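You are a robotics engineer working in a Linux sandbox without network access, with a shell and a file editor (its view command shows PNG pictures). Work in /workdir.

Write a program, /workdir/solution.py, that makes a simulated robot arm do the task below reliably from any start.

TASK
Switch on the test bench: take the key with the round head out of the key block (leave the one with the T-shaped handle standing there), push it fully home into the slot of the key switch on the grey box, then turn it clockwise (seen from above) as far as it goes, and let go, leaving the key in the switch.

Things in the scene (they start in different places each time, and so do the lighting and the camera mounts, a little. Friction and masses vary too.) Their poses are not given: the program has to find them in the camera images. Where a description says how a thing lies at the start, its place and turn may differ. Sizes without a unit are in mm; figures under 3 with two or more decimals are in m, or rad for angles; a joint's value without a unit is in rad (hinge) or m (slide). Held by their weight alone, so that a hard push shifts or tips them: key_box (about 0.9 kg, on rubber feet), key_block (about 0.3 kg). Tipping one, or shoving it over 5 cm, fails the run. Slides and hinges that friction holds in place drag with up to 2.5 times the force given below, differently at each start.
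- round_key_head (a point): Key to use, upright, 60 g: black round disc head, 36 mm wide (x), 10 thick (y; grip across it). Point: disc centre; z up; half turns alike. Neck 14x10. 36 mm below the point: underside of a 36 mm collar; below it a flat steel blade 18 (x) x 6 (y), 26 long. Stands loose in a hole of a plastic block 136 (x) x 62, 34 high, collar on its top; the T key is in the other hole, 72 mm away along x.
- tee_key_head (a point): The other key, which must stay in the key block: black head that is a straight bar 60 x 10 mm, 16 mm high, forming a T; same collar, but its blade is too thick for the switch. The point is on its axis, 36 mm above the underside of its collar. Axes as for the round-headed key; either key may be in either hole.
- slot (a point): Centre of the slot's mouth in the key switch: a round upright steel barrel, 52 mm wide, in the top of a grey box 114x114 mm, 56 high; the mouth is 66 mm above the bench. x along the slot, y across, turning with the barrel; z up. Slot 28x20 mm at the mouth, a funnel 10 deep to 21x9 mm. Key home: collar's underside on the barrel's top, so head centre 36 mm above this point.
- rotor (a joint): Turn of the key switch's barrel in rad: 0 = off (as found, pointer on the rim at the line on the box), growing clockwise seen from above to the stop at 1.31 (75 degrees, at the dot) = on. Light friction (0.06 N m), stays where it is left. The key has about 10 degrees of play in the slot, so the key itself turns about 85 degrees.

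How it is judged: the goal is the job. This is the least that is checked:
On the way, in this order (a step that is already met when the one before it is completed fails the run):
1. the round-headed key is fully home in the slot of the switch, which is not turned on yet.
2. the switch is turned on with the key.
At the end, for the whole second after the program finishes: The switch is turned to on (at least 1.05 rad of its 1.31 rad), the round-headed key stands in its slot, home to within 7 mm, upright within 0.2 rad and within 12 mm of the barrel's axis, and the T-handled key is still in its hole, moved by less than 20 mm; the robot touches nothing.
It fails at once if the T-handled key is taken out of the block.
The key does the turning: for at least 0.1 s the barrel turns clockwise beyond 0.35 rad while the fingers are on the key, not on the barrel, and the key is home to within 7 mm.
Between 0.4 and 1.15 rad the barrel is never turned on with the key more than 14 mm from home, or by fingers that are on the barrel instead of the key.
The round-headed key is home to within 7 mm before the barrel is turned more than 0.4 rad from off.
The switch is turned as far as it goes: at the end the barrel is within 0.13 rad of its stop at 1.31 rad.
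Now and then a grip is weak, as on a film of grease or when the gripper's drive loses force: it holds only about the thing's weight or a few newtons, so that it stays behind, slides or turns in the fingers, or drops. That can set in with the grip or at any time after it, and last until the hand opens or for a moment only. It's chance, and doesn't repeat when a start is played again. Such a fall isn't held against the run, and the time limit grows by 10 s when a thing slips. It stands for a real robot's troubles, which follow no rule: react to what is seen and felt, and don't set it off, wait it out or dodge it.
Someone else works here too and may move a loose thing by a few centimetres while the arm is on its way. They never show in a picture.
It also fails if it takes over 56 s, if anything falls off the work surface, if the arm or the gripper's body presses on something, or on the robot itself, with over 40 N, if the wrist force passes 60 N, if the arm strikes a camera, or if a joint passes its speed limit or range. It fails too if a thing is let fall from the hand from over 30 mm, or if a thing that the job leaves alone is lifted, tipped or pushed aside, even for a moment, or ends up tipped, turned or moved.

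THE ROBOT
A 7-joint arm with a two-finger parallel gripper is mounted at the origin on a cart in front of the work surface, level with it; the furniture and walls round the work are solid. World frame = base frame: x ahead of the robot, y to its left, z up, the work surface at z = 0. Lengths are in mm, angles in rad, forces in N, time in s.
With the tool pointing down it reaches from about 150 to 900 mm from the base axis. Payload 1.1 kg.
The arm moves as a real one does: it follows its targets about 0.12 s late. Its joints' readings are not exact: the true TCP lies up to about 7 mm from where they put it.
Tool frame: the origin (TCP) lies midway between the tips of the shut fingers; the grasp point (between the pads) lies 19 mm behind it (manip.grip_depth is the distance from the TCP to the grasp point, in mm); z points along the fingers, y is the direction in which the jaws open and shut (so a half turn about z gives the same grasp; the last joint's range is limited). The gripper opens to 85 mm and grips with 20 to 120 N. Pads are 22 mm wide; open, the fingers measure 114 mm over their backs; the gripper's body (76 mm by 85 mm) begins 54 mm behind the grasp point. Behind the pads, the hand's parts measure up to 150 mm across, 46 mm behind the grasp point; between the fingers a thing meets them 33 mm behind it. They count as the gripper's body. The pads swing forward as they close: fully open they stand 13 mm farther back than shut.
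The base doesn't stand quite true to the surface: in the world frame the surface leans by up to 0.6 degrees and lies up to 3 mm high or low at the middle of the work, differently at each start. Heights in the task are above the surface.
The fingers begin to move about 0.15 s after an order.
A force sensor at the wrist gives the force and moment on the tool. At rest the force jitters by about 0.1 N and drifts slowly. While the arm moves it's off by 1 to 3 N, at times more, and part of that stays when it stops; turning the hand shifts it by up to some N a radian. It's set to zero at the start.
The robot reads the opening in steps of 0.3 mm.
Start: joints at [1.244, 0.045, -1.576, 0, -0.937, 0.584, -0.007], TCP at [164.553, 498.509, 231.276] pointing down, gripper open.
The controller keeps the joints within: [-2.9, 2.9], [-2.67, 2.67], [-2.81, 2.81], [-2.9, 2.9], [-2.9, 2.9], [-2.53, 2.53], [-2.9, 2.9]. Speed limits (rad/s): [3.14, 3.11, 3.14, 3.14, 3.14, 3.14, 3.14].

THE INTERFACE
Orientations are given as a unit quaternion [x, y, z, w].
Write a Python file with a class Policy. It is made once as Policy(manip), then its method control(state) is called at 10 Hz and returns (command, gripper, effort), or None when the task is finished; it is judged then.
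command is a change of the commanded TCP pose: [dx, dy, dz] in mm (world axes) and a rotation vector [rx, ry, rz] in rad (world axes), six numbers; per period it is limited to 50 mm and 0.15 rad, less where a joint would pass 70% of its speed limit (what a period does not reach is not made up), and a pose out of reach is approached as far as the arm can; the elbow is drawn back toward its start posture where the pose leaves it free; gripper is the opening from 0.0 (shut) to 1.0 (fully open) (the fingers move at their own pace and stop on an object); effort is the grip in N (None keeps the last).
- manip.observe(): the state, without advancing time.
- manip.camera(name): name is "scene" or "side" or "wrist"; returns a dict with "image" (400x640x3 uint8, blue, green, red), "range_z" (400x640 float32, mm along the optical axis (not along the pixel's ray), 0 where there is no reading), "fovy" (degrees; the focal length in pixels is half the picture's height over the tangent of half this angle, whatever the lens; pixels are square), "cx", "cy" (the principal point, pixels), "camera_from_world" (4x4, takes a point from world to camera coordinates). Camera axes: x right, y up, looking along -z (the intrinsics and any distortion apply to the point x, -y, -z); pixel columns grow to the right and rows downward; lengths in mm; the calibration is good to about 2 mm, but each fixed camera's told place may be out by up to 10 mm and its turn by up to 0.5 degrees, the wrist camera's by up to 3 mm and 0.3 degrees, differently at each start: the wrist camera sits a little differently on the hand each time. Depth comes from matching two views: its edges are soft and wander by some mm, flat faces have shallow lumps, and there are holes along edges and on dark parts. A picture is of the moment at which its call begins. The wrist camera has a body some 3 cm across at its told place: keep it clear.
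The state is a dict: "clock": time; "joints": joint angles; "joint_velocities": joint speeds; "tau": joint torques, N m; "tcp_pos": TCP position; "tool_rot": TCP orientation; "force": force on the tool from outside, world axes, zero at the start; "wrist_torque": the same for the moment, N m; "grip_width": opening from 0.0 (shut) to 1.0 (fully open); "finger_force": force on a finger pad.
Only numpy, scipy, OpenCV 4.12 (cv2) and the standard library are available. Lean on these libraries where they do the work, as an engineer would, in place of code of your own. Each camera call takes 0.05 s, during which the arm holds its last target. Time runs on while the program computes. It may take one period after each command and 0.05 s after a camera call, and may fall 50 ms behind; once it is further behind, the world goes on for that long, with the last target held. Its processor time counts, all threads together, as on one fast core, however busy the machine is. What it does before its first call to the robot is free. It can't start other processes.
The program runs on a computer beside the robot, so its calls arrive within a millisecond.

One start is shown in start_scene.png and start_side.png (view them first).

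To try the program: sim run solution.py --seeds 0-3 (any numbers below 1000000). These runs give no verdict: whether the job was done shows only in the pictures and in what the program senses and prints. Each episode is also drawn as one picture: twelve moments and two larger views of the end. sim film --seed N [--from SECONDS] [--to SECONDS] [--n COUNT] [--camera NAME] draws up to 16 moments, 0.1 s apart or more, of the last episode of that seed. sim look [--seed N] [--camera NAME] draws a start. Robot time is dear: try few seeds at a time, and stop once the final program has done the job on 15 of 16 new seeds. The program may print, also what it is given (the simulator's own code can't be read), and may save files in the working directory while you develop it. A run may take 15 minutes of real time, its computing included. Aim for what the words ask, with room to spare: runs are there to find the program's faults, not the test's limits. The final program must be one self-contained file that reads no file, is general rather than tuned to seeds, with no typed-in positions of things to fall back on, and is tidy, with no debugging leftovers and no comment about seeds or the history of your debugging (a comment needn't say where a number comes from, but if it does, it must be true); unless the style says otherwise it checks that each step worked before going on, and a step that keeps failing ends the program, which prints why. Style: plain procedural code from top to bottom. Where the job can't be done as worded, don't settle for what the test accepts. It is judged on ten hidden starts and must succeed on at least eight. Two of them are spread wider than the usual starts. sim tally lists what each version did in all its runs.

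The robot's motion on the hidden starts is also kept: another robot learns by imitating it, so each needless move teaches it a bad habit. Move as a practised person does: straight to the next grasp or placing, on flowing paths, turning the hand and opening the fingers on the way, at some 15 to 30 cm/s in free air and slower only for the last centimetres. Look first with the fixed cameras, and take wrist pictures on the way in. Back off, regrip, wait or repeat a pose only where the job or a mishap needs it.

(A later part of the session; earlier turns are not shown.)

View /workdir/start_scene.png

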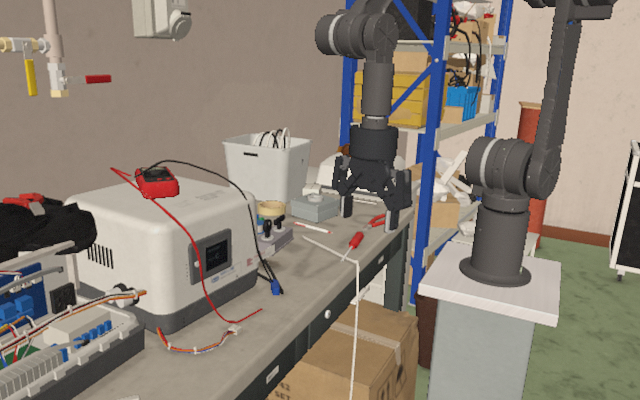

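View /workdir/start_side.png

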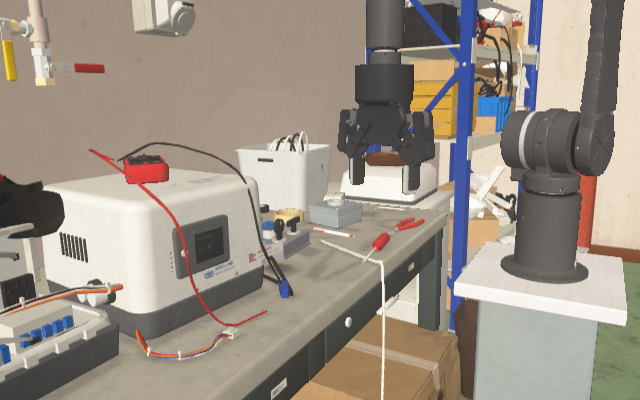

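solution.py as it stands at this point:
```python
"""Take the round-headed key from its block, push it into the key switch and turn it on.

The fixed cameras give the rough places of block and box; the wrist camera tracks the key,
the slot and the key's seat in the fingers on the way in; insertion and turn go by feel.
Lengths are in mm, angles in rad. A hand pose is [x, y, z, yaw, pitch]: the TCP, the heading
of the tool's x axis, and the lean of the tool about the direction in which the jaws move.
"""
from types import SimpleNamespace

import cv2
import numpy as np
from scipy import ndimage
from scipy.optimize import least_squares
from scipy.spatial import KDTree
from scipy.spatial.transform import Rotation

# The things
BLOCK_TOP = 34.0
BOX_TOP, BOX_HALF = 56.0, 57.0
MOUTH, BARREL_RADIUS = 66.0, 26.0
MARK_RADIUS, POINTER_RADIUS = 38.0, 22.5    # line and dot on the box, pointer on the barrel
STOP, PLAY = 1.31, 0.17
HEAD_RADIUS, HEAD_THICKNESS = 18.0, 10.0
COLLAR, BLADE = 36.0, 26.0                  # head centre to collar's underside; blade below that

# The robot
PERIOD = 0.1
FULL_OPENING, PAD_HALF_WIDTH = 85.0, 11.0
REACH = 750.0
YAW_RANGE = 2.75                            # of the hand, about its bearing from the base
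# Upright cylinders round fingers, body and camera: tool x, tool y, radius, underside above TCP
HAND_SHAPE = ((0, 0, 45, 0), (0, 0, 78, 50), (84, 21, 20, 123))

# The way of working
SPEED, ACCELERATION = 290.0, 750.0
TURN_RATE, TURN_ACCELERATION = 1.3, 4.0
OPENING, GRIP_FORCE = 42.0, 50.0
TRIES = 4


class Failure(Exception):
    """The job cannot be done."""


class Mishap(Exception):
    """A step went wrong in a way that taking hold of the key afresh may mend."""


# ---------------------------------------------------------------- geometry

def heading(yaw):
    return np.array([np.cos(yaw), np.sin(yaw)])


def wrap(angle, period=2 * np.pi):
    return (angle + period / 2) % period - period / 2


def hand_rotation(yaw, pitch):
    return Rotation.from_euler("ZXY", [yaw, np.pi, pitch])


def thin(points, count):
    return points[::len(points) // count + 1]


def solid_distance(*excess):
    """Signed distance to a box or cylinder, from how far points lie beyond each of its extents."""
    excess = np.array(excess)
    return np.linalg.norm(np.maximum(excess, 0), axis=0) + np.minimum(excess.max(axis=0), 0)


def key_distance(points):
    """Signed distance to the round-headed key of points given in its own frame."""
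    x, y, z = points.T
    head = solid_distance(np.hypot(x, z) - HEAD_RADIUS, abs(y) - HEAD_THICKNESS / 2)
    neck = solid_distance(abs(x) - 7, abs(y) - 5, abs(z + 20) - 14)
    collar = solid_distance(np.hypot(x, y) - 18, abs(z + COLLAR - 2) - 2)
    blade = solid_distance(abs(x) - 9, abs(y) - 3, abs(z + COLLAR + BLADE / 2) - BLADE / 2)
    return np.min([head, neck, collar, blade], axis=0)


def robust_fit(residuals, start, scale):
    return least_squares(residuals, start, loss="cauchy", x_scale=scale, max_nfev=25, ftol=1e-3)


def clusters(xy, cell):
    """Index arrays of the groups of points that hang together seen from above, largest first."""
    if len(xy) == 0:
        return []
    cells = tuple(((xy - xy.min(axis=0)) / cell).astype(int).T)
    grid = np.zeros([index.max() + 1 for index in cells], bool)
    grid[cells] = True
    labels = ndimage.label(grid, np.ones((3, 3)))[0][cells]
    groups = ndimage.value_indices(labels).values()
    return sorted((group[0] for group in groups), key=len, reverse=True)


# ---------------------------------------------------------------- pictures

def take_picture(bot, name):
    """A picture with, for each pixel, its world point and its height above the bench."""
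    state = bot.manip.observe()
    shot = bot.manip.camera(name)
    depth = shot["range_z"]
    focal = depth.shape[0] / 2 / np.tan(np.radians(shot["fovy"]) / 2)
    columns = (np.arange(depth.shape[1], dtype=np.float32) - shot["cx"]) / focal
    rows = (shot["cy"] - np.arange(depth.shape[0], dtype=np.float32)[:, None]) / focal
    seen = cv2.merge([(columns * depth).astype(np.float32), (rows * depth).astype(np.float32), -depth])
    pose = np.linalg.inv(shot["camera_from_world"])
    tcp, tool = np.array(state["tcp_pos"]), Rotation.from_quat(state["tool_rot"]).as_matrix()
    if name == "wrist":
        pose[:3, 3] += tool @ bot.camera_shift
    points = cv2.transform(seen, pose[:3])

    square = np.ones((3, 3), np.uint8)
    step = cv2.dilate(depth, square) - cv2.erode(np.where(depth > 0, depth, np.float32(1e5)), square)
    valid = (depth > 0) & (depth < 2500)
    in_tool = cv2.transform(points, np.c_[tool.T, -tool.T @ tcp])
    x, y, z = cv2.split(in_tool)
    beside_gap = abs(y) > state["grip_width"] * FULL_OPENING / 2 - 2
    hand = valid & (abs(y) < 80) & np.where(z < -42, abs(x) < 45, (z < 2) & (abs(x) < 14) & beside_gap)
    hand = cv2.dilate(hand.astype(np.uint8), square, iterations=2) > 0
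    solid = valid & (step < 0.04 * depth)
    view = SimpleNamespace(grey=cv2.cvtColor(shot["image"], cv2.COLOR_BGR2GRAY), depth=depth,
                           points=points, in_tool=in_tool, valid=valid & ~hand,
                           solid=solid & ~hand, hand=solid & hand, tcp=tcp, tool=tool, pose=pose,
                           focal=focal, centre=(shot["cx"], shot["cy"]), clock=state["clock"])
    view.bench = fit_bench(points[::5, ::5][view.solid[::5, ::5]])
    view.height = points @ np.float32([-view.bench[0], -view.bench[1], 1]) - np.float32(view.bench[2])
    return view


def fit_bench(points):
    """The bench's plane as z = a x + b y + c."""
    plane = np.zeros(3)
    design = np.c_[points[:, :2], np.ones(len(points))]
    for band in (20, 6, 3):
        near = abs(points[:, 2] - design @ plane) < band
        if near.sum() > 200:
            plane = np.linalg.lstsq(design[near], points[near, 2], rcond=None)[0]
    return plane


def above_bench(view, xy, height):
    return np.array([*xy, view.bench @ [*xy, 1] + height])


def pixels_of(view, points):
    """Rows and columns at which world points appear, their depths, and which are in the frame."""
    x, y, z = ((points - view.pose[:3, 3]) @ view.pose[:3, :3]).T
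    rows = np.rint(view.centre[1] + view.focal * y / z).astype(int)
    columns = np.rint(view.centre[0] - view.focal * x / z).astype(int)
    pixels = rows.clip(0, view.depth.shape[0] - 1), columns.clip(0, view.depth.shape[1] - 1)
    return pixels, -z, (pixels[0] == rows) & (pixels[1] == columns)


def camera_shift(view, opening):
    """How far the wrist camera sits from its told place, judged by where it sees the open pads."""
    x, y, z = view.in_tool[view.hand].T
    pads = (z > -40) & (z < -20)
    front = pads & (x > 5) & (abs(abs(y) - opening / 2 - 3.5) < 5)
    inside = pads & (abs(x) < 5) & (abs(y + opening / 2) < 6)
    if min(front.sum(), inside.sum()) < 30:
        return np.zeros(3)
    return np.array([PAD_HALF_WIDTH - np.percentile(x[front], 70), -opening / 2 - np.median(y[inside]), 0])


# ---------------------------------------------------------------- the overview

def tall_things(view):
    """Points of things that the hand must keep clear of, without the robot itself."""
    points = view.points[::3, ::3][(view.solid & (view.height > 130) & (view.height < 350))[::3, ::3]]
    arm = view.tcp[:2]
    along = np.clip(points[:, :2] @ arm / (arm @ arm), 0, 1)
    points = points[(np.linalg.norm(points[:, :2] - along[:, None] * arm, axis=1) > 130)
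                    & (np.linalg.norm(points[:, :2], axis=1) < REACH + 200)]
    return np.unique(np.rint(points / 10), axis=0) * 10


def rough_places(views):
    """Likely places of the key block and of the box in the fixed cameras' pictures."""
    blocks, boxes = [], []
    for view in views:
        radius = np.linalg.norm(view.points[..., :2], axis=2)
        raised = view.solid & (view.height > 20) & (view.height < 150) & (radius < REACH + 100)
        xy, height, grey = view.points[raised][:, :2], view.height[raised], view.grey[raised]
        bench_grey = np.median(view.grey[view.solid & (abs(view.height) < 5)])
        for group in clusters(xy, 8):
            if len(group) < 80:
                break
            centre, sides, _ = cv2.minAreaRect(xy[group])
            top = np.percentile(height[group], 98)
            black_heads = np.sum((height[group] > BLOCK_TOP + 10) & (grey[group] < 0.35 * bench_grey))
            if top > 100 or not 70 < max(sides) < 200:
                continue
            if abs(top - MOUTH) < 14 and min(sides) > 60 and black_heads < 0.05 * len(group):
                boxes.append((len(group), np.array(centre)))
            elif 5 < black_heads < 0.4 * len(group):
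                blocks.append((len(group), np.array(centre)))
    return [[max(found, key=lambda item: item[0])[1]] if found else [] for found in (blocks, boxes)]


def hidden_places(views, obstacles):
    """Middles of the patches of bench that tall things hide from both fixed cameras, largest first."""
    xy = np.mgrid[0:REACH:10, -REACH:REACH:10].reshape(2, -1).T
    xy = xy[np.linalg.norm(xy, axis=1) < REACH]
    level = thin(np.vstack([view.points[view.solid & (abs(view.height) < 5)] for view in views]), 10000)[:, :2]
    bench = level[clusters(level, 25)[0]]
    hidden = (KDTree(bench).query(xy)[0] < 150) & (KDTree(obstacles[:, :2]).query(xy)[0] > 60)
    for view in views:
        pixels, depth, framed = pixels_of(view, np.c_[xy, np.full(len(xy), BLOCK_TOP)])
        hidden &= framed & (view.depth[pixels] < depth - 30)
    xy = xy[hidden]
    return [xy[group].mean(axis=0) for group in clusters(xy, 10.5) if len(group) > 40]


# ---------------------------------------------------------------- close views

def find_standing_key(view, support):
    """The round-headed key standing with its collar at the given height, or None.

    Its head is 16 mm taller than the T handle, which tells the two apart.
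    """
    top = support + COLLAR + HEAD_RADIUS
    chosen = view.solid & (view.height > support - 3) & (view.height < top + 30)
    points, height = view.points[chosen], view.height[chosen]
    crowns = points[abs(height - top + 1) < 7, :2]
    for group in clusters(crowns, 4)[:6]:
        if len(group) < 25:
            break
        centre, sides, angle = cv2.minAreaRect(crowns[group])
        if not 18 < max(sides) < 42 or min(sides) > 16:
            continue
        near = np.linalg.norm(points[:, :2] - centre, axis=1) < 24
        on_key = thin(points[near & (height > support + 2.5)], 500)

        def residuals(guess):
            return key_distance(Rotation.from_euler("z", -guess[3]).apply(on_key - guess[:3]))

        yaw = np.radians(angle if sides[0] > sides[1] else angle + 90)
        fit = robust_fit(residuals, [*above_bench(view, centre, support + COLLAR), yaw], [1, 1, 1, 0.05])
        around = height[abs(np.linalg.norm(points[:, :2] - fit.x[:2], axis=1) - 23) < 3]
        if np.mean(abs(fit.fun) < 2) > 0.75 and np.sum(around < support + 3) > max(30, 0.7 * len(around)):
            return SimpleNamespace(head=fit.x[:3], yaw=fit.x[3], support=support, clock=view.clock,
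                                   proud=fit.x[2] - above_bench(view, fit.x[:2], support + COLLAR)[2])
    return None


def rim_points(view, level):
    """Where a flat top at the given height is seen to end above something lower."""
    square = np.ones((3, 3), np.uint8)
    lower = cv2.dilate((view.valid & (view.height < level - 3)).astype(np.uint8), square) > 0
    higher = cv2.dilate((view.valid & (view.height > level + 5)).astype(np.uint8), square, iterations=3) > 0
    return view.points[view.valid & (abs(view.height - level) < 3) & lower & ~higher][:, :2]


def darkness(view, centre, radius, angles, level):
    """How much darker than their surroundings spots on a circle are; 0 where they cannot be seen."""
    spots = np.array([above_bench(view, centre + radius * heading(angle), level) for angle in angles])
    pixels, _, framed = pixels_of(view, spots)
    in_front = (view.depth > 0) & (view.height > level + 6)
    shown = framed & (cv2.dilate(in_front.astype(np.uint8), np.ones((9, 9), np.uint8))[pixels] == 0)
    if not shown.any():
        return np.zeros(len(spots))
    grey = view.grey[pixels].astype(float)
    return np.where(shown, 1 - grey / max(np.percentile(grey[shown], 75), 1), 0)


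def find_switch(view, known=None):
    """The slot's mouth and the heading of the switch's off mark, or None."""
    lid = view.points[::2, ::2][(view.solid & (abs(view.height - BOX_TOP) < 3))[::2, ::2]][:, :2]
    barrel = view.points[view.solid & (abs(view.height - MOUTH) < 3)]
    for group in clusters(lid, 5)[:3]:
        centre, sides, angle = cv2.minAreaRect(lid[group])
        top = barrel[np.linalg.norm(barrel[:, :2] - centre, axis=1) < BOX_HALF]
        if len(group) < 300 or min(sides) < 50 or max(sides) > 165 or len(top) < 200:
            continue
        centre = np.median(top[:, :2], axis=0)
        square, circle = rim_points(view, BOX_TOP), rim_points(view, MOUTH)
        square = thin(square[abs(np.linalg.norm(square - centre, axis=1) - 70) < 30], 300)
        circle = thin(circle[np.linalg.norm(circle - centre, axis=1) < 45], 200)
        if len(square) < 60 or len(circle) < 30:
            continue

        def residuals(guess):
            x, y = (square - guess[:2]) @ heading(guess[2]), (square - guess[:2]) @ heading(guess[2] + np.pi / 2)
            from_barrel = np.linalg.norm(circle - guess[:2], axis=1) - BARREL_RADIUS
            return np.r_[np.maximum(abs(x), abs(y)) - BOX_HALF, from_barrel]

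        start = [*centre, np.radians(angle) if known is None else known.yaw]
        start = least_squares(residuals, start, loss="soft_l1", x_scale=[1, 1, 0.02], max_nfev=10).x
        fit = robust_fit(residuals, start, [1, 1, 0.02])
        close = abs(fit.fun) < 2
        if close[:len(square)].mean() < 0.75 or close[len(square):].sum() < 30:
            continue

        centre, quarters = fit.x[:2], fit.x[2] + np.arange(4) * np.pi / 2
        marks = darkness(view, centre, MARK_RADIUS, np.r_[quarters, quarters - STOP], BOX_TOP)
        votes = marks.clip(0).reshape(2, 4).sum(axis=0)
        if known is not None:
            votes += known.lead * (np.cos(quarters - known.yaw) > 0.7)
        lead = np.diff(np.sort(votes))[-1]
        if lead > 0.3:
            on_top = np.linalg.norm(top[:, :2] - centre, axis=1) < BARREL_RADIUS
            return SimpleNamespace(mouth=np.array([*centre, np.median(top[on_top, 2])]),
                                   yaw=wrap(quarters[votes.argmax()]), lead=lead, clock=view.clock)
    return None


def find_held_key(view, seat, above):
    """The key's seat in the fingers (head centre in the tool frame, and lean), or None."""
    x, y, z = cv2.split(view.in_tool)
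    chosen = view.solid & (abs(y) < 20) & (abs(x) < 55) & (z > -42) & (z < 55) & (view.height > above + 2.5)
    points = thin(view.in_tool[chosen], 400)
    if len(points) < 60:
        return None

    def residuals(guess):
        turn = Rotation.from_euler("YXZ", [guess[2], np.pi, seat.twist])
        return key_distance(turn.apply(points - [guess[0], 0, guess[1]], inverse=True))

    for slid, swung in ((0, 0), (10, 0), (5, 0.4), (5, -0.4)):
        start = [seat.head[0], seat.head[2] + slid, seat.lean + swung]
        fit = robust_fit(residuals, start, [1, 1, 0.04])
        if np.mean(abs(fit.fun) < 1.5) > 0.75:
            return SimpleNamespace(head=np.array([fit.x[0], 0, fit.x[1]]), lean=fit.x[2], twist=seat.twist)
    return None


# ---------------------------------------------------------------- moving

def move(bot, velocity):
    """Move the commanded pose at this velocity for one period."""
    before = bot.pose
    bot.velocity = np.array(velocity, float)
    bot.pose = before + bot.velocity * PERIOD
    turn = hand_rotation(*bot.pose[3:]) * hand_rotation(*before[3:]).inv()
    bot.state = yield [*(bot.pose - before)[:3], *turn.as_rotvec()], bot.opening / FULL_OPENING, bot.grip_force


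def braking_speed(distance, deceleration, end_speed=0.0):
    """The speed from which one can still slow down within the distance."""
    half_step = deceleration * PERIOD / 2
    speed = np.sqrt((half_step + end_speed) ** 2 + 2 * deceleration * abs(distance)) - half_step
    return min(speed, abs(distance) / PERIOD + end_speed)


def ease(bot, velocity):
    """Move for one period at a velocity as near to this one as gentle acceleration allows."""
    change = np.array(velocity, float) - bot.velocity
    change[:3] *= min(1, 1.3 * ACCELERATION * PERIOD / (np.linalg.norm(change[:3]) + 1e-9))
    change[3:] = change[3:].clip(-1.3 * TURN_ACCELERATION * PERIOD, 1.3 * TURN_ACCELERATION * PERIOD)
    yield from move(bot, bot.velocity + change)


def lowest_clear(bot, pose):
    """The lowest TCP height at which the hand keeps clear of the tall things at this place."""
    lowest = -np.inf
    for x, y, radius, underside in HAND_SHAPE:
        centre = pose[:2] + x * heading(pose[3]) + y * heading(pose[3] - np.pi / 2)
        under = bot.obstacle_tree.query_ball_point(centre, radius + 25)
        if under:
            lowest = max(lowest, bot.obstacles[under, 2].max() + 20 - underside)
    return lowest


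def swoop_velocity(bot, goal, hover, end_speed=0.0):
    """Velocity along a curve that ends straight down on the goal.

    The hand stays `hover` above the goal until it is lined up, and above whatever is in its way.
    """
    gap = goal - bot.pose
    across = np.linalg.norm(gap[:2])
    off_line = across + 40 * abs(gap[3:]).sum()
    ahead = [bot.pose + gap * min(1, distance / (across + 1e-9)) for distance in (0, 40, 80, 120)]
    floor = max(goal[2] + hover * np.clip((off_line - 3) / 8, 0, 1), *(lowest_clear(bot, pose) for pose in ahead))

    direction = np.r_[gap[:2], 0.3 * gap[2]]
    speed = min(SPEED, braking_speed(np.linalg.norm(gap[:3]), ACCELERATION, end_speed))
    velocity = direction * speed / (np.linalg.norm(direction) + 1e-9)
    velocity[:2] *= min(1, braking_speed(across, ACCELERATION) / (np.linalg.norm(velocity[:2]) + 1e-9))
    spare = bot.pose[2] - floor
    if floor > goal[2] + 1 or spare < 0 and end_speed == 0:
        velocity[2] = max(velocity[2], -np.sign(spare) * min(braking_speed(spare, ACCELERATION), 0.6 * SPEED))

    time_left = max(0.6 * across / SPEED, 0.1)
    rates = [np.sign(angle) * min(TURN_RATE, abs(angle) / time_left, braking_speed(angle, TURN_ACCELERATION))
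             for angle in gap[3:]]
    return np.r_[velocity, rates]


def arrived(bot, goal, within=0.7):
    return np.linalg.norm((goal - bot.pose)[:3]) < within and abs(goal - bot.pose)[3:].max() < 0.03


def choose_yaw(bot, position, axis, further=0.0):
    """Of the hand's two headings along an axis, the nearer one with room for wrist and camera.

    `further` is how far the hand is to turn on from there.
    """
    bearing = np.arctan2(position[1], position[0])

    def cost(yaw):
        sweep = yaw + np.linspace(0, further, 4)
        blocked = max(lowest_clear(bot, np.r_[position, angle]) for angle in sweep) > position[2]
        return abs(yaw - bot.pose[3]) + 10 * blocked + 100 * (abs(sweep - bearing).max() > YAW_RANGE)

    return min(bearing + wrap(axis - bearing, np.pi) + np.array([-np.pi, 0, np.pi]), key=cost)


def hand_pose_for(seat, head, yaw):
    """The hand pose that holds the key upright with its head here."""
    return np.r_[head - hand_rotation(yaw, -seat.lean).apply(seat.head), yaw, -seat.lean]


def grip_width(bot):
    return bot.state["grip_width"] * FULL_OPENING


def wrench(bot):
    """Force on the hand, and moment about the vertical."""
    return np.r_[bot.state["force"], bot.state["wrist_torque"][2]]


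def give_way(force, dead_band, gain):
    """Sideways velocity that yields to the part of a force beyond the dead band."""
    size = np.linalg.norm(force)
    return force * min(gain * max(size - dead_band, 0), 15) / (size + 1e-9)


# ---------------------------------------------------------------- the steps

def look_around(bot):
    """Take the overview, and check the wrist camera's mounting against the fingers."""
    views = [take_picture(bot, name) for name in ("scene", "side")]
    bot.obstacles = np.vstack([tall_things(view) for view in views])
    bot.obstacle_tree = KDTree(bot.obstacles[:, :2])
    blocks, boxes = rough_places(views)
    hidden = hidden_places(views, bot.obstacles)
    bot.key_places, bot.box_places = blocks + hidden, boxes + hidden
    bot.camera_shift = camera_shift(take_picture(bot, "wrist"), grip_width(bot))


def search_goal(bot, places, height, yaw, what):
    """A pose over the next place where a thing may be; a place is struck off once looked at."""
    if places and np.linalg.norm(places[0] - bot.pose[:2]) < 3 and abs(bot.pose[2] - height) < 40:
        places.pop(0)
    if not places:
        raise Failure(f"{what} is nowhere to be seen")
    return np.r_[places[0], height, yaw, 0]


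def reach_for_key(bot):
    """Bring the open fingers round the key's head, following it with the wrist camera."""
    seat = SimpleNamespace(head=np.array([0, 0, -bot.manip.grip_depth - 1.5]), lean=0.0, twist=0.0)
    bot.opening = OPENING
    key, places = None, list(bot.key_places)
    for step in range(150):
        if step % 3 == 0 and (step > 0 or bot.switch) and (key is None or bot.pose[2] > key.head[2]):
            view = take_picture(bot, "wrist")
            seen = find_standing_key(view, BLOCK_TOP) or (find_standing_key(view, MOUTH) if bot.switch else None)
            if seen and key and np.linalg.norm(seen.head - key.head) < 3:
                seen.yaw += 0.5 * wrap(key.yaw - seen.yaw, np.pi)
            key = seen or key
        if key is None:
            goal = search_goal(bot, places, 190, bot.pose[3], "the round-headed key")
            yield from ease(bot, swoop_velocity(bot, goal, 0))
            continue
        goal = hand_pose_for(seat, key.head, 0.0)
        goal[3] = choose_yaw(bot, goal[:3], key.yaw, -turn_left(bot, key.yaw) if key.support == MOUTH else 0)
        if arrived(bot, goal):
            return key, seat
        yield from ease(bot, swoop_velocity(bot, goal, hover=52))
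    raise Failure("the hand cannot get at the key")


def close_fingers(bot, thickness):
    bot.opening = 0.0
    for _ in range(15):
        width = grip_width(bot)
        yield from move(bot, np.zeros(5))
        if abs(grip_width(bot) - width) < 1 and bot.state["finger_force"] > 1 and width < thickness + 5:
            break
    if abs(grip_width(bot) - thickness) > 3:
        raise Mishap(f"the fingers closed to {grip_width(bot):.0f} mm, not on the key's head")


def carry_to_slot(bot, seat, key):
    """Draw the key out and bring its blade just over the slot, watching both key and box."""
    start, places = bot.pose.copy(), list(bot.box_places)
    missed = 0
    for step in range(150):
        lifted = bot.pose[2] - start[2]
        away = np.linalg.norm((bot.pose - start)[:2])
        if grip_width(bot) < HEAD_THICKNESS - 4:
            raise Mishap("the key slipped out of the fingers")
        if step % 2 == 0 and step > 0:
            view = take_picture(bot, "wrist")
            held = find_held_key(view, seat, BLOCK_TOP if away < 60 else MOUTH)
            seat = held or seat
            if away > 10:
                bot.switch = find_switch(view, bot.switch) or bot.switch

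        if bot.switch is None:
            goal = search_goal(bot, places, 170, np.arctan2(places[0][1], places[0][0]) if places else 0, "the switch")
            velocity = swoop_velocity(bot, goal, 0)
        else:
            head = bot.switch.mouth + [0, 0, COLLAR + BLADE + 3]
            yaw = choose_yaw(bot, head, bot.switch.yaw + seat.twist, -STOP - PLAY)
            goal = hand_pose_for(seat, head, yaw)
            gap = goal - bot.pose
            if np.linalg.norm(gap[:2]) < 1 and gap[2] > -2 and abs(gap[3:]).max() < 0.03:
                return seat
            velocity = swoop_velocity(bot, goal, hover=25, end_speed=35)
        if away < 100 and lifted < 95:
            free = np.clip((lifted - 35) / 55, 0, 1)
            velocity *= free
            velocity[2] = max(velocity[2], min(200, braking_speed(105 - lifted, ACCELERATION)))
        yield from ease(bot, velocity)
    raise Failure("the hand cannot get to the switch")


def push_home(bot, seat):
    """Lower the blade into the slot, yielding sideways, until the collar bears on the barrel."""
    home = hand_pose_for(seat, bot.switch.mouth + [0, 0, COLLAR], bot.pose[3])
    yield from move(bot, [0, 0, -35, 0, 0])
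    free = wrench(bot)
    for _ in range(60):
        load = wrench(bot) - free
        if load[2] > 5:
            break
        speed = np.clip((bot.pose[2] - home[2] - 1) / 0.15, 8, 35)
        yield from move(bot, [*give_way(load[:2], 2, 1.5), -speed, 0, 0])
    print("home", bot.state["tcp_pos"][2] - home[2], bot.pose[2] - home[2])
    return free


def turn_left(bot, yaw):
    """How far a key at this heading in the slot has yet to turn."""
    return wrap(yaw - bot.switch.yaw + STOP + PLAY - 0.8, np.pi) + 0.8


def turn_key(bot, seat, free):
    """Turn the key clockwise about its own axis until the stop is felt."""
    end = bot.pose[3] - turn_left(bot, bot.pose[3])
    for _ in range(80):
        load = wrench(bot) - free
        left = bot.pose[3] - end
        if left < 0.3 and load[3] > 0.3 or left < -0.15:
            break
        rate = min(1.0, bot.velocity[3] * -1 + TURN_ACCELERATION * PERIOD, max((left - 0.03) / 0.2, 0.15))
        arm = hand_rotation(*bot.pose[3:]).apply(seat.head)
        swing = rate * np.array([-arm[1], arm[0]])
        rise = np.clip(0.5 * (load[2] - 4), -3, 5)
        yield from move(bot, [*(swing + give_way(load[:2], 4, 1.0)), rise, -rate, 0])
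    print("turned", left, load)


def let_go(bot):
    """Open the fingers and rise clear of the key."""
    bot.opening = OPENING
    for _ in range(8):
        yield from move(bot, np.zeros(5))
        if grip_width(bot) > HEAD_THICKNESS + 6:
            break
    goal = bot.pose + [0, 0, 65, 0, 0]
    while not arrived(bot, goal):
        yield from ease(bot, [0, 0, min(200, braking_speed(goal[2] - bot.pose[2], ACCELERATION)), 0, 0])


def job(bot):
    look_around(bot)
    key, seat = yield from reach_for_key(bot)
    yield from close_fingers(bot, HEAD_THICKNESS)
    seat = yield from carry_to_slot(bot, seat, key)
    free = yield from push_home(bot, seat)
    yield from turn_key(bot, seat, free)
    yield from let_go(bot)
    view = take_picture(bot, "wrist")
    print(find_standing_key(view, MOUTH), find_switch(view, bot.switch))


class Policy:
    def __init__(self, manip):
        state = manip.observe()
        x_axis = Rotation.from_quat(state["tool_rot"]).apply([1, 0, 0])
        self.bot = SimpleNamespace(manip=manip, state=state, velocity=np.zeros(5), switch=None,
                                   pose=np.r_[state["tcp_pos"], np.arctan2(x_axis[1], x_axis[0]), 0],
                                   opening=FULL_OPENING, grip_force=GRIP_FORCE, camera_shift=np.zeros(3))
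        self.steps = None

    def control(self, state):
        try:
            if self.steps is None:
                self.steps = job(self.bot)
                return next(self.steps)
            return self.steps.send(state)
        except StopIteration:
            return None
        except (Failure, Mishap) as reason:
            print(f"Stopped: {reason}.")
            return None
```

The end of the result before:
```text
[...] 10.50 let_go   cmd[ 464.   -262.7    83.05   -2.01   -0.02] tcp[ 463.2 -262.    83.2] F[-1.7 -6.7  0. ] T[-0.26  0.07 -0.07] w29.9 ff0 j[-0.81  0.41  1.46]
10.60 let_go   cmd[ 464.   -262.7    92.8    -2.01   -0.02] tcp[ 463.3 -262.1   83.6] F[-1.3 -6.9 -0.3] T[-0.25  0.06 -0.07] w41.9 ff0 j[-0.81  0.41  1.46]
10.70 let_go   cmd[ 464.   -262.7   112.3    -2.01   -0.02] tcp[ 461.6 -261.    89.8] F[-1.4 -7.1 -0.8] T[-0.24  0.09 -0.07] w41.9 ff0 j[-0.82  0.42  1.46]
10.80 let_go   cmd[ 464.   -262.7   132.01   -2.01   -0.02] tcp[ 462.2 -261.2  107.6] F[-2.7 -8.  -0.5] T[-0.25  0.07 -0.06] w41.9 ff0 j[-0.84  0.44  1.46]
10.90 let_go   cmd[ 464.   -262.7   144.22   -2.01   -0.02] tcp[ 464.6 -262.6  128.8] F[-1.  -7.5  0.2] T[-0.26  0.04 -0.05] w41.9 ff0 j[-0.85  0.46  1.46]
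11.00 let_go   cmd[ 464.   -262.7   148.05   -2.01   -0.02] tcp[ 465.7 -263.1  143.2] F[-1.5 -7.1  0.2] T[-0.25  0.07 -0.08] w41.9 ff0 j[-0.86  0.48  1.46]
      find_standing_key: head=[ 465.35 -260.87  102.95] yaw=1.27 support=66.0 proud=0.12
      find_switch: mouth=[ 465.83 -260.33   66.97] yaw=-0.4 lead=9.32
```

```bash
cd /workdir; tail -n 62 $(ls logs/*.txt | tail -1) | cut -c1-150
```

View /workdir/pics/film_14_1.png

```text
5.70 carry_to cmd[ 532.82 -181.94  149.45    0.37   -0.01] tcp[ 535.3 -158.5  163.9] F[-2.2 -0.4 -0.7] T[ 0.01  0.   -0.02] w9.3 ff50 j[-0.87  0.52 -0
5.80 carry_to cmd[ 530.87 -196.69  138.3     0.37   -0.01] tcp[ 532.7 -175.9  155.4] F[-2.  -0.2 -0.7] T[-0.01  0.03  0.01] w9.3 ff50 j[-0.86  0.52 -0
      find_held_key: head=[ -0.95   0.   -19.31] lean=0.0 twist=0.0
      find_switch: mouth=[ 528.8  -204.32   63.91] yaw=0.36 lead=3.35
5.95 carry_to cmd[ 529.62 -204.01  127.44    0.36   -0.  ] tcp[ 532.5 -196.1  142.8] F[-2.5 -0.2 -0.6] T[-0.   -0.01 -0.01] w9.3 ff50 j[-0.85  0.51 -0
6.05 carry_to cmd[ 529.62 -204.01  113.29    0.36   -0.  ] tcp[ 531.8 -203.2  132.5] F[-1.6 -1.3  0.6] T[-0.05  0.01 -0.01] w9.3 ff50 j[-0.83  0.49 -0
      find_held_key: head=[ -0.91   0.   -19.32] lean=0.0 twist=0.0
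      find_switch: mouth=[ 528.51 -204.84   64.03] yaw=0.37 lead=4.46
6.20 carry_to cmd[ 529.34 -204.52  107.49    0.37   -0.  ] tcp[ 528.9 -203.9  114.9] F[-2.6  0.5 -0.7] T[ 0.01  0.01 -0.01] w9.3 ff50 j[-0.82  0.47 -0
6.30 push_hom cmd[ 529.34 -204.52  103.99    0.37   -0.  ] tcp[ 529.4 -203.8  109.4] F[-1.9 -0.3 -0.9] T[ 0.01 -0.01  0.01] w9.3 ff50 j[-0.82  0.46 -0
6.40 push_hom cmd[ 529.34 -204.52  100.49    0.37   -0.  ] tcp[ 529.6 -204.   105.6] F[-2.1 -0.  -0.1] T[ 0.    0.01 -0.01] w9.3 ff50 j[-0.81  0.46 -0
6.50 push_hom cmd[ 529.34 -204.52   96.99    0.37   -0.  ] tcp[ 529.8 -204.1  102.2] F[-1.6 -0.6 -0.5] T[-0.   -0.01 -0.01] w9.3 ff50 j[-0.81  0.45 -0
6.60 push_hom cmd[ 529.34 -204.52   93.49    0.37   -0.  ] tcp[ 529.7 -204.1   98.5] F[-1.7 -0.1 -0.7] T[-0.02  0.   -0.  ] w9.3 ff50 j[-0.81  0.45 -0
6.70 push_hom cmd[ 529.34 -204.52   89.99    0.37   -0.  ] tcp[ 529.6 -204.1   94.9] F[-2.5 -0.9 -0.2] T[ 0.01  0.01 -0.  ] w9.3 ff50 j[-0.8   0.45 -0
6.80 push_hom cmd[ 529.34 -204.52   86.49    0.37   -0.  ] tcp[ 529.6 -204.2   91.2] F[-2.  -0.  -1.1] T[ 0.    0.01 -0.  ] w9.3 ff50 j[-0.8   0.44 -0
6.90 push_hom cmd[ 529.34 -204.52   83.3     0.37   -0.  ] tcp[ 529.5 -204.2   87.7] F[-1.9 -0.3 -0.7] T[ 0.02  0.01 -0.01] w9.3 ff50 j[-0.8   0.44 -0
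7.00 push_hom cmd[ 529.34 -204.52   82.24    0.37   -0.  ] tcp[ 529.4 -204.1   84.6] F[-1.8 -0.3 -0.5] T[ 0.    0.02 -0.  ] w9.3 ff50 j[-0.8   0.44 -0
7.10 push_hom cmd[ 529.34 -204.52   81.44    0.37   -0.  ] tcp[ 529.3 -204.1   83. ] F[-2.  -0.5 -0.5] T[ 0.    0.   -0.01] w9.3 ff50 j[-0.79  0.43 -0
7.20 push_hom cmd[ 529.34 -204.52   80.64    0.37   -0.  ] tcp[ 529.5 -204.2   82.3] F[-2.2 -0.5 -0.5] T[-0.01 -0.01 -0.02] w9.3 ff50 j[-0.79  0.43 -0
7.30 push_hom cmd[ 529.34 -204.52   79.84    0.37   -0.  ] tcp[ 529.6 -204.2   81.6] F[-2.2 -0.6 -0.7] T[-0.01 -0.   -0.01] w9.3 ff50 j[-0.79  0.43 -0
7.40 push_hom cmd[ 529.34 -204.52   79.04    0.37   -0.  ] tcp[ 529.7 -204.2   81.2] F[-2.8  0.2  6.5] T[ 0.15  0.3  -0.02] w9.3 ff51 j[-0.79  0.43 -0
7.50 turn_key cmd[ 529.35 -204.55   79.21    0.33   -0.  ] tcp[ 529.8 -204.3   81.1] F[-3.  -0.3  8.2] T[ 0.01  0.31 -0.  ] w9.3 ff51 j[-0.79  0.43 -0
7.60 turn_key cmd[ 529.37 -204.62   79.47    0.25   -0.  ] tcp[ 530.2 -204.5   81.2] F[-2.5 -0.5  7. ] T[-0.08  0.24 -0.01] w9.3 ff51 j[-0.79  0.43 -0
7.70 turn_key cmd[ 529.39 -204.71   79.66    0.15   -0.  ] tcp[ 530.3 -204.6   81.2] F[-2.5 -1.1  7.1] T[-0.09  0.17  0.02] w9.3 ff51 j[-0.79  0.43 -0
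7.80 turn_key cmd[ 529.41 -204.79   79.86    0.05   -0.  ] tcp[ 530.2 -204.6   81.2] F[-4.5  1.1  8.8] T[0.33 0.48 0.07] w9.3 ff51 j[-0.79  0.43 -0.54
7.90 turn_key cmd[ 529.41 -204.88   80.15   -0.05   -0.  ] tcp[ 530.2 -204.6   81.2] F[-4.1  0.   7.6] T[0.06 0.44 0.17] w9.3 ff51 j[-0.79  0.43 -0.44
8.00 turn_key cmd[ 529.41 -204.97   80.38   -0.15   -0.  ] tcp[ 530.2 -204.8   81.2] F[-3.5  0.4  7.5] T[0.02 0.25 0.15] w9.3 ff51 j[-0.79  0.43 -0.35
8.10 turn_key cmd[ 529.4  -205.06   80.6    -0.25   -0.  ] tcp[ 530.2 -204.9   81.2] F[-3.4 -0.1  7.3] T[-0.06  0.14  0.16] w9.3 ff51 j[-0.79  0.43 -0
8.20 turn_key cmd[ 529.37 -205.14   80.81   -0.35   -0.  ] tcp[ 530.1 -205.1   81.2] F[-2.7  0.6  6.4] T[-0.08  0.08  0.15] w9.3 ff51 j[-0.79  0.43 -0
8.30 turn_key cmd[ 529.34 -205.23   80.97   -0.45   -0.  ] tcp[ 530.1 -205.2   81.2] F[-3.2  0.2  7.4] T[-0.14  0.04  0.15] w9.3 ff51 j[-0.79  0.43 -0
8.40 turn_key cmd[ 529.31 -205.31   81.19   -0.55   -0.  ] tcp[ 530.  -205.4   81.2] F[-2.4 -0.   7.1] T[-0.15  0.02  0.15] w9.3 ff51 j[-0.79  0.43  0
8.50 turn_key cmd[ 529.26 -205.38   81.38   -0.65   -0.  ] tcp[ 530.  -205.5   81.2] F[-2.8  0.1  6.7] T[-0.17  0.    0.15] w9.3 ff51 j[-0.79  0.43  0
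8.60 turn_key cmd[ 529.21 -205.45   81.57   -0.75   -0.  ] tcp[ 529.9 -205.6   81.2] F[-3.8  1.1  6.6] T[-0.18  0.07  0.14] w9.3 ff51 j[-0.79  0.43  0
8.70 turn_key cmd[ 529.15 -205.52   81.74   -0.85   -0.  ] tcp[ 529.9 -205.8   81.2] F[-3.8  0.5  6.8] T[-0.17  0.15  0.14] w9.3 ff51 j[-0.79  0.43  0
8.80 turn_key cmd[ 529.08 -205.58   81.92   -0.95   -0.  ] tcp[ 529.8 -205.9   81.2] F[-4.4  0.6  7.2] T[-0.15  0.25  0.13] w9.3 ff51 j[-0.79  0.43  0
8.90 turn_key cmd[ 529.03 -205.61   82.13   -1.01   -0.  ] tcp[ 529.7 -206.    81.2] F[-5.3  1.   7.3] T[-0.11  0.39  0.1 ] w9.3 ff51 j[-0.79  0.43  0
9.00 turn_key cmd[ 529.01 -205.63   82.34   -1.04   -0.  ] tcp[ 529.7 -206.1   81.2] F[-5.5  1.4  7.8] T[-0.08  0.5   0.13] w9.3 ff51 j[-0.79  0.43  0
9.10 turn_key cmd[ 529.   -205.63   82.58   -1.06   -0.  ] tcp[ 529.6 -206.1   81.2] F[-5.9  1.6  8.1] T[-0.05  0.56  0.09] w9.3 ff51 j[-0.79  0.43  0
9.20 turn_key cmd[ 528.95 -205.62   82.83   -1.08   -0.  ] tcp[ 529.6 -206.2   81.2] F[-5.8  2.   8.5] T[-0.07  0.62  0.09] w9.3 ff51 j[-0.79  0.43  0
9.30 turn_key cmd[ 528.89 -205.6    83.1    -1.09   -0.  ] tcp[ 529.6 -206.2   81.2] F[-5.6  2.3  8.2] T[-0.06  0.57  0.11] w9.3 ff51 j[-0.79  0.43  0
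9.40 turn_key cmd[ 528.83 -205.58   83.36   -1.11   -0.  ] tcp[ 529.6 -206.2   81.2] F[-6.   2.   7.9] T[-0.09  0.59  0.1 ] w9.3 ff51 j[-0.79  0.43  0
9.50 turn_key cmd[ 528.76 -205.55   83.59   -1.12   -0.  ] tcp[ 529.5 -206.2   81.2] F[-5.5  1.7  7.8] T[-0.11  0.51  0.09] w9.3 ff51 j[-0.79  0.43  0
9.60 turn_key cmd[ 528.73 -205.55   83.83   -1.14   -0.  ] tcp[ 529.5 -206.2   81.2] F[-5.2  1.9  8.1] T[-0.11  0.47  0.1 ] w9.3 ff51 j[-0.79  0.43  0
9.70 turn_key cmd[ 528.72 -205.56   84.08   -1.15   -0.  ] tcp[ 529.5 -206.2   81.2] F[-5.4  1.8  8.1] T[-0.14  0.52  0.09] w9.3 ff51 j[-0.79  0.43  0
9.80 turn_key cmd[ 528.71 -205.56   84.33   -1.17   -0.  ] tcp[ 529.5 -206.2   81.2] F[-5.6  1.4  8.2] T[-0.16  0.46  0.09] w9.3 ff51 j[-0.79  0.43  0
9.90 turn_key cmd[ 528.69 -205.57   84.59   -1.18   -0.  ] tcp[ 529.4 -206.2   81.2] F[-5.2  1.4  7.6] T[-0.18  0.39  0.09] w9.3 ff51 j[-0.79  0.43  0
10.00 turn_key cmd[ 528.68 -205.57   84.81   -1.2    -0.  ] tcp[ 529.4 -206.2   81.2] F[-4.6  1.5  7.3] T[-0.23  0.32  0.08] w9.3 ff51 j[-0.79  0.43  
10.10 turn_key cmd[ 528.67 -205.58   85.02   -1.21   -0.  ] tcp[ 529.3 -206.2   81.2] F[-4.1  1.3  4.2] T[-0.25  0.21  0.17] w9.3 ff51 j[-0.79  0.43  
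10.20 turn_key cmd[ 528.65 -205.58   85.08   -1.23   -0.  ] tcp[ 529.1 -205.9   81.3] F[-2.3  1.4 -1.9] T[-0.23 -0.16  0.15] w9.3 ff50 j[-0.79  0.43  
10.30 turn_key cmd[ 528.64 -205.58   84.82   -1.24   -0.  ] tcp[ 528.1 -204.9   81.8] F[-2.5  1.9 -3.4] T[-0.13 -0.17  0.07] w9.3 ff49 j[-0.79  0.43  
10.40 turn_key cmd[ 528.63 -205.59   84.52   -1.26   -0.  ] tcp[ 527.7 -204.6   82.5] F[-2.9  2.8 -3.9] T[ 0.   -0.13  0.07] w9.3 ff49 j[-0.8   0.43  
10.50 turn_key cmd[ 528.62 -205.59   84.22   -1.27   -0.  ] tcp[ 527.5 -204.6   83.1] F[-3.2  2.9 -3.9] T[-0.02 -0.05  0.09] w9.3 ff49 j[-0.8   0.43  
10.60 let_go   cmd[ 528.62 -205.59   84.22   -1.27   -0.  ] tcp[ 527.4 -204.6   83.4] F[-3.5  2.9 -4.1] T[0.01 0.06 0.09] w9.3 ff49 j[-0.8   0.43  0.8
10.70 let_go   cmd[ 528.62 -205.59   84.22   -1.27   -0.  ] tcp[ 528.  -204.8   84.3] F[-3.8  2.8 -0. ] T[ 0.02  0.02 -0.07] w15.3 ff0 j[-0.8   0.44  
10.80 let_go   cmd[ 528.62 -205.59   84.22   -1.27   -0.  ] tcp[ 528.9 -205.1   85.3] F[-3.8  2.8  0.2] T[ 0.02  0.01 -0.06] w29.9 ff0 j[-0.8   0.44  
10.90 let_go   cmd[ 528.62 -205.59   93.97   -1.27   -0.  ] tcp[ 529.  -205.2   86.4] F[-3.3  2.9 -0.4] T[ 0.01  0.   -0.06] w41.9 ff0 j[-0.8   0.44  
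11.00 let_go   cmd[ 528.62 -205.59  113.47   -1.27   -0.  ] tcp[ 528.  -204.8   94.2] F[-3.8  2.2 -1. ] T[ 0.01  0.02 -0.07] w41.9 ff0 j[-0.81  0.45  
11.10 let_go   cmd[ 528.62 -205.59  133.18   -1.27   -0.  ] tcp[ 528.5 -204.9  111.4] F[-4.1  2.7 -0.1] T[ 0.03  0.03 -0.06] w41.9 ff0 j[-0.82  0.47  
11.20 let_go   cmd[ 528.62 -205.59  145.39   -1.27   -0.  ] tcp[ 530.  -205.5  131.4] F[-4.   2.9  0.9] T[ 0.02  0.01 -0.06] w41.9 ff0 j[-0.83  0.49  
11.30 let_go   cmd[ 528.62 -205.59  149.22   -1.27   -0.  ] tcp[ 530.6 -205.8  145.2] F[-3.9  3.2  0.8] T[ 0.03  0.02 -0.06] w41.9 ff0 j[-0.84  0.5   
      find_standing_key: head=[ 528.04 -203.71  100.34] yaw=2.02 support=66.0 proud=0.41
      find_switch: mouth=[ 527.69 -203.19   64.2 ] yaw=0.29 lead=5.75
```

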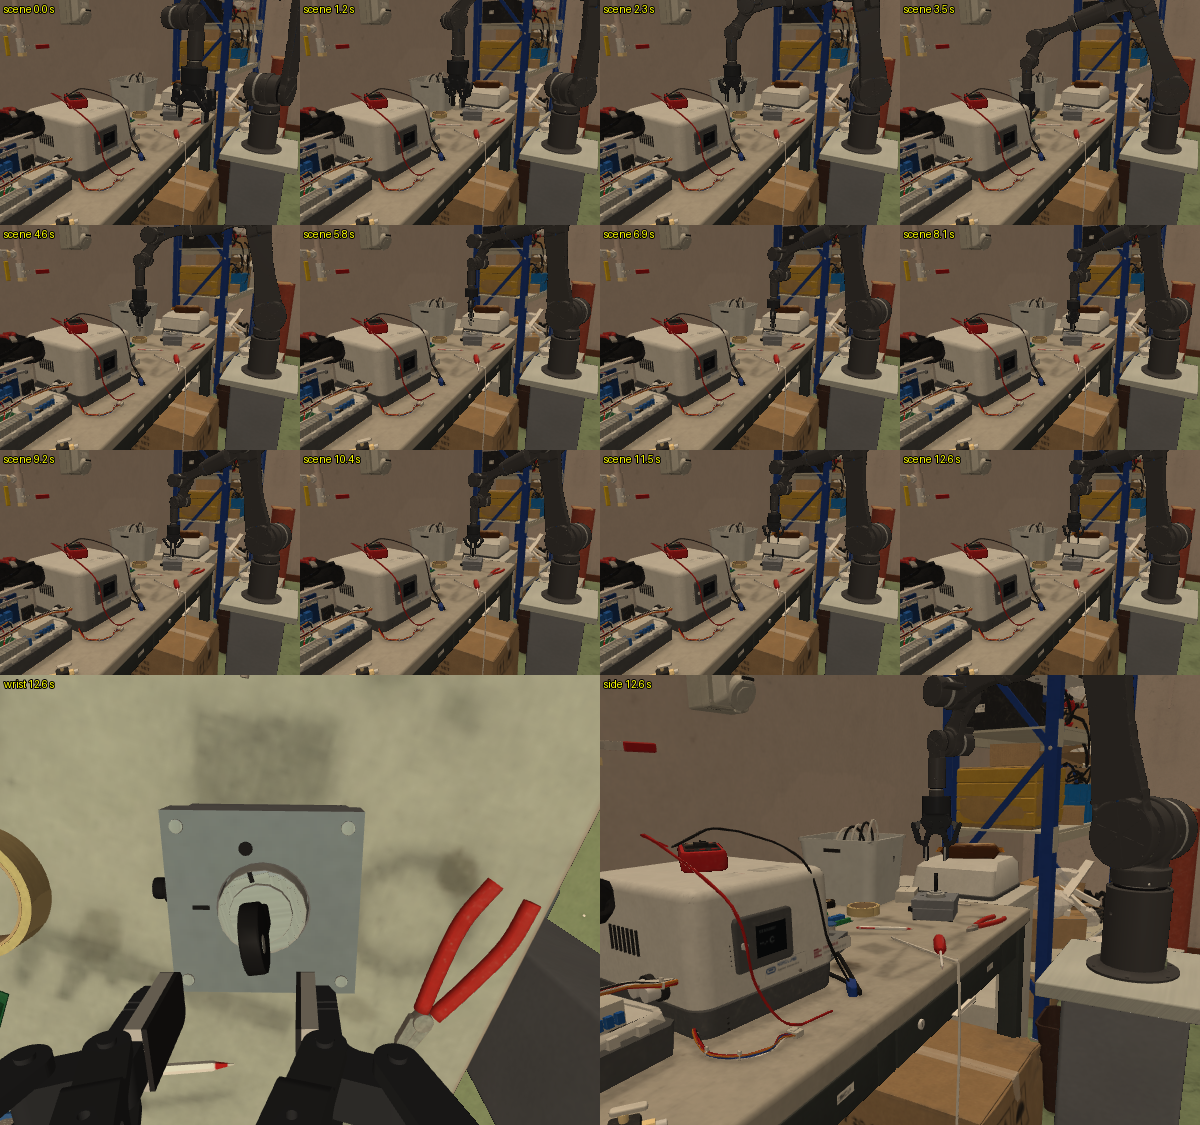

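```bash
cd /workdir; python3 - <<'E'
s=open('p1.py').read()
s=s.replace("STOP, PLAY = 1.31, 0.17","STOP = 1.31\nLOST_MOTION = 0.25                          # play in the slot and give of the pads")
open('p1.py','w').write(s)
s=open('p2.py').read()
s=s.replace("PLAY","LOST_MOTION")
a=s.index("def wrench(");b=s.index("# ---------------------------------------------------------------- the steps")
s=s[:a]+'''def load_on_key(bot):
    """Force on the key and moment about the vertical.

    The sideways force is taken from the tilting moment, which drifts less than the force reading.
    """
    moment = bot.state["wrist_torque"]
    return np.array([-moment[1] / SENSOR_LEVER, moment[0] / SENSOR_LEVER, bot.state["force"][2], moment[2]])


def give_way(force, dead_band, gain):
    """Sideways velocity that yields to the part of a force beyond the dead band."""
    size = np.linalg.norm(force)
    return force * min(gain * max(size - dead_band, 0), 15) / (size + 1e-9)


'''+s[b:]
s=s.replace("wrench(bot)","load_on_key(bot)")
a=s.index("def push_home(");b=s.index("class Policy")
s=s[:a]+'''def push_home(bot, seat):
    """Lower the blade into the slot, yielding sideways, until the collar bears on the barrel."""
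    home = hand_pose_for(seat, bot.switch.mouth + [0, 0, COLLAR], bot.pose[3])
    free = load_on_key(bot)
    for step in range(60):
        load = load_on_key(bot) - free
        if step < 2 and bot.pose[2] > home[2] + BLADE - 5:
            free = load_on_key(bot)
        elif load[2] > 4:
            break
        speed = np.clip((bot.pose[2] - home[2]) / 0.12, 10, 40)
        yield from move(bot, [*give_way(load[:2], 1.5, 2.0), -speed, 0, 0])
    print("home", bot.state["tcp_pos"][2] - home[2], bot.pose[2] - home[2])
    return free


def turn_left(bot, yaw):
    """How far the hand has yet to turn a key that it holds in the slot at this heading."""
    return wrap(yaw - bot.switch.yaw + STOP + LOST_MOTION - 0.8, np.pi) + 0.8


def turn_key(bot, seat, free):
    """Keep the key pressed home and turn it clockwise about its own axis, up to the stop."""
    for _ in range(60):
        load = load_on_key(bot) - free
        left = turn_left(bot, bot.pose[3])
        if left < 0.3 and load[3] > 0.25 or left < -0.05:
            break
        rate = min(1.1, TURN_ACCELERATION * PERIOD - bot.velocity[3], max(left / 0.22, 0.2))
        arm = hand_rotation(*bot.pose[3:]).apply(seat.head)
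        swing = rate * np.array([-arm[1], arm[0]])
        rise = 0.5 * (load[2] - np.clip(load[2], 4, 14))
        yield from move(bot, [*(swing + give_way(load[:2], 2, 1.0)), rise, -rate, 0])
    print("turned", left, load)


def let_go(bot):
    """Open the fingers and rise clear of the key."""
    bot.opening = OPENING
    for _ in range(8):
        yield from ease(bot, np.zeros(5))
        if grip_width(bot) > HEAD_THICKNESS + 4:
            break
    goal = bot.pose + [0, 0, 65, 0, 0]
    while not arrived(bot, goal):
        yield from ease(bot, [0, 0, min(200, braking_speed(goal[2] - bot.pose[2], ACCELERATION)), 0, 0])


def check_switched_on(bot):
    """Check that the key stands home in the switch and the pointer is at the dot."""
    view = take_picture(bot, "wrist")
    bot.switch = find_switch(view, bot.switch) or bot.switch
    key = find_standing_key(view, MOUTH)
    if key is None or key.proud > 3:
        raise Mishap("the key does not stand home in the switch")
    turned = pointer_angle(view, bot.switch)
    if turned is None:
        turned = STOP + LOST_MOTION - turn_left(bot, key.yaw)
    if turned < STOP - 0.08:
        raise Mishap(f"the switch is turned only {turned:.2f} rad")


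def job(bot):
    look_around(bot)
    for _ in range(TRIES):
        try:
            key, seat = yield from reach_for_key(bot)
            yield from close_fingers(bot, HEAD_THICKNESS)
            if key.support != MOUTH:
                seat = yield from carry_to_slot(bot, seat, key)
            free = yield from push_home(bot, seat)
            yield from turn_key(bot, seat, free)
            yield from let_go(bot)
            check_switched_on(bot)
            print("The switch is on.")
            return
        except Mishap as mishap:
            print(f"At {bot.state['clock']:.1f} s {mishap}.")
            yield from let_go(bot)
    raise Failure(f"no success in {TRIES} tries")


'''+s[b:]
s=s.replace("(step > 0 or bot.switch) and ","(step > 0 or bot.state['clock'] > 1) and ")
s=s.replace('''def find_held_key(''','''def pointer_angle(view, switch):
    """How far the barrel's pointer stands clockwise from the off mark, or None if it is hidden."""
    angles = np.arange(-0.2, STOP + 0.3, 0.01)
    dark = darkness(view, switch.mouth[:2], POINTER_RADIUS, switch.yaw - angles, MOUTH) > 0.4
    return np.median(angles[dark]) if 4 < dark.sum() < 30 else None


def find_held_key(''')
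open('p2.py','w').write(s)
s=open('p1.py').read()
s=s.replace("REACH = 750.0","SENSOR_LEVER = 0.21                         # m, from the force sensor down to the held key\nREACH = 750.0")
open('p1.py','w').write(s)
E
cat > go.sh <<'E'
cd /workdir; cat p1.py p2.py > solution.py; cat solution.py devtail.py $2 > dev.py; sim run dev.py --seeds $1 | grep -v drawn
E
bash go.sh 2-11
```

```text
seed 2: ran (11.95 s)
  peaks (forces smoothed over 0.04 s; joint_speed as a share of its limit): {'wrist_N': 24.22, 'joint_speed': 0.33}; upsets: ['key_box was moved 19 mm at 5.3 s']
  printed:
    home -7.755625067049635 -10.314293306963933
    turned -0.04253011580578958 [-1.   -1.24 14.    0.34]
    The switch is on.
    log 89072403
seed 3: ran (10.95 s)
  peaks (forces smoothed over 0.04 s; joint_speed as a share of its limit): {'wrist_N': 19.11, 'joint_speed': 0.37}; upsets: ['key_box was moved 25 mm at 4.7 s']
  printed:
    home 0.28242652267334734 -1.762281682926428
    turned -0.042784078292565475 [-2.08  0.87 14.04  0.31]
    The switch is on.
    log 88562481
seed 4: ran (10.9 s)
  peaks (forces smoothed over 0.04 s; joint_speed as a share of its limit): {'wrist_N': 22.81, 'joint_speed': 0.35}
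  printed:
    home 0.07878736630365779 -2.2982635189560625
    turned -0.042972435439198486 [-1.15 -1.4  14.33  0.26]
    The switch is on.
    log 88550499
seed 5: ran (10.55 s)
  peaks (forces smoothed over 0.04 s; joint_speed as a share of its limit): {'wrist_N': 21.4, 'joint_speed': 0.33}
  printed:
    home 0.2494029081376965 -1.6696874885245165
    turned -0.04338580020373484 [-1.81 -1.23 14.29  0.26]
    The switch is on.
    log 88501451
seed 6: ran (11.05 s)
  peaks (forces smoothed over 0.04 s; joint_speed as a share of its limit): {'wrist_N': 21.7, 'joint_speed': 0.34}
  printed:
    home 0.3202068940919247 -1.746957949231387
    turned -0.022674680691209703 [-1.78 -0.23 14.71  0.28]
    The switch is on.
    log 89339829
seed 7: ran (14.7 s)
  peaks (forces smoothed over 0.04 s; joint_speed as a share of its limit): {'wrist_N': 23.81, 'joint_speed': 0.51}
  printed:
    At 3.6 s the key slipped out of the fingers.
    home 0.2066595315375821 -2.424457371162063
    turned -0.06267468069120974 [-1.25 -0.15 14.32  0.31]
    The switch is on.
    log 90579137
seed 8: ran (10.6 s)
  peaks (forces smoothed over 0.04 s; joint_speed as a share of its limit): {'wrist_N': 22.64, 'joint_speed': 0.32}; upsets: ['key_box was moved 16 mm at 5.1 s']
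  printed:
    home 3.6661202298647737 0.23524515820574265
    turned -0.022674680691209703 [-0.15 -2.18 11.17  0.26]
    The switch is on.
    log 89513496
seed 9: ran (11.55 s)
  peaks (forces smoothed over 0.04 s; joint_speed as a share of its limit): {'wrist_N': 18.67, 'joint_speed': 0.46}; upsets: ['key_box was moved 22 mm at 5.8 s']
  printed:
    home 0.23244039959079998 -1.658931667952345
    turned -0.04295238330114004 [-3.04  2.39 16.33  0.33]
    The switch is on.
    log 90073422
seed 10: ran (12.5 s)
  peaks (forces smoothed over 0.04 s; joint_speed as a share of its limit): {'wrist_N': 22.48, 'joint_speed': 0.33}
  printed:
    home -0.17916430284360274 -2.4250815927013605
    turned -0.06267468069120974 [-1.79 -0.93 13.88  0.34]
    The switch is on.
    log 90213514
seed 11: ran (11.15 s)
  peaks (forces smoothed over 0.04 s; joint_speed as a share of its limit): {'wrist_N': 23.11, 'joint_speed': 0.33}
  printed:
    home -0.10713121808652204 -2.243972063669446
    turned -0.04332372807622753 [-2.16 -0.63 14.18  0.3 ]
    The switch is on.
    log 90302129
10 run
```

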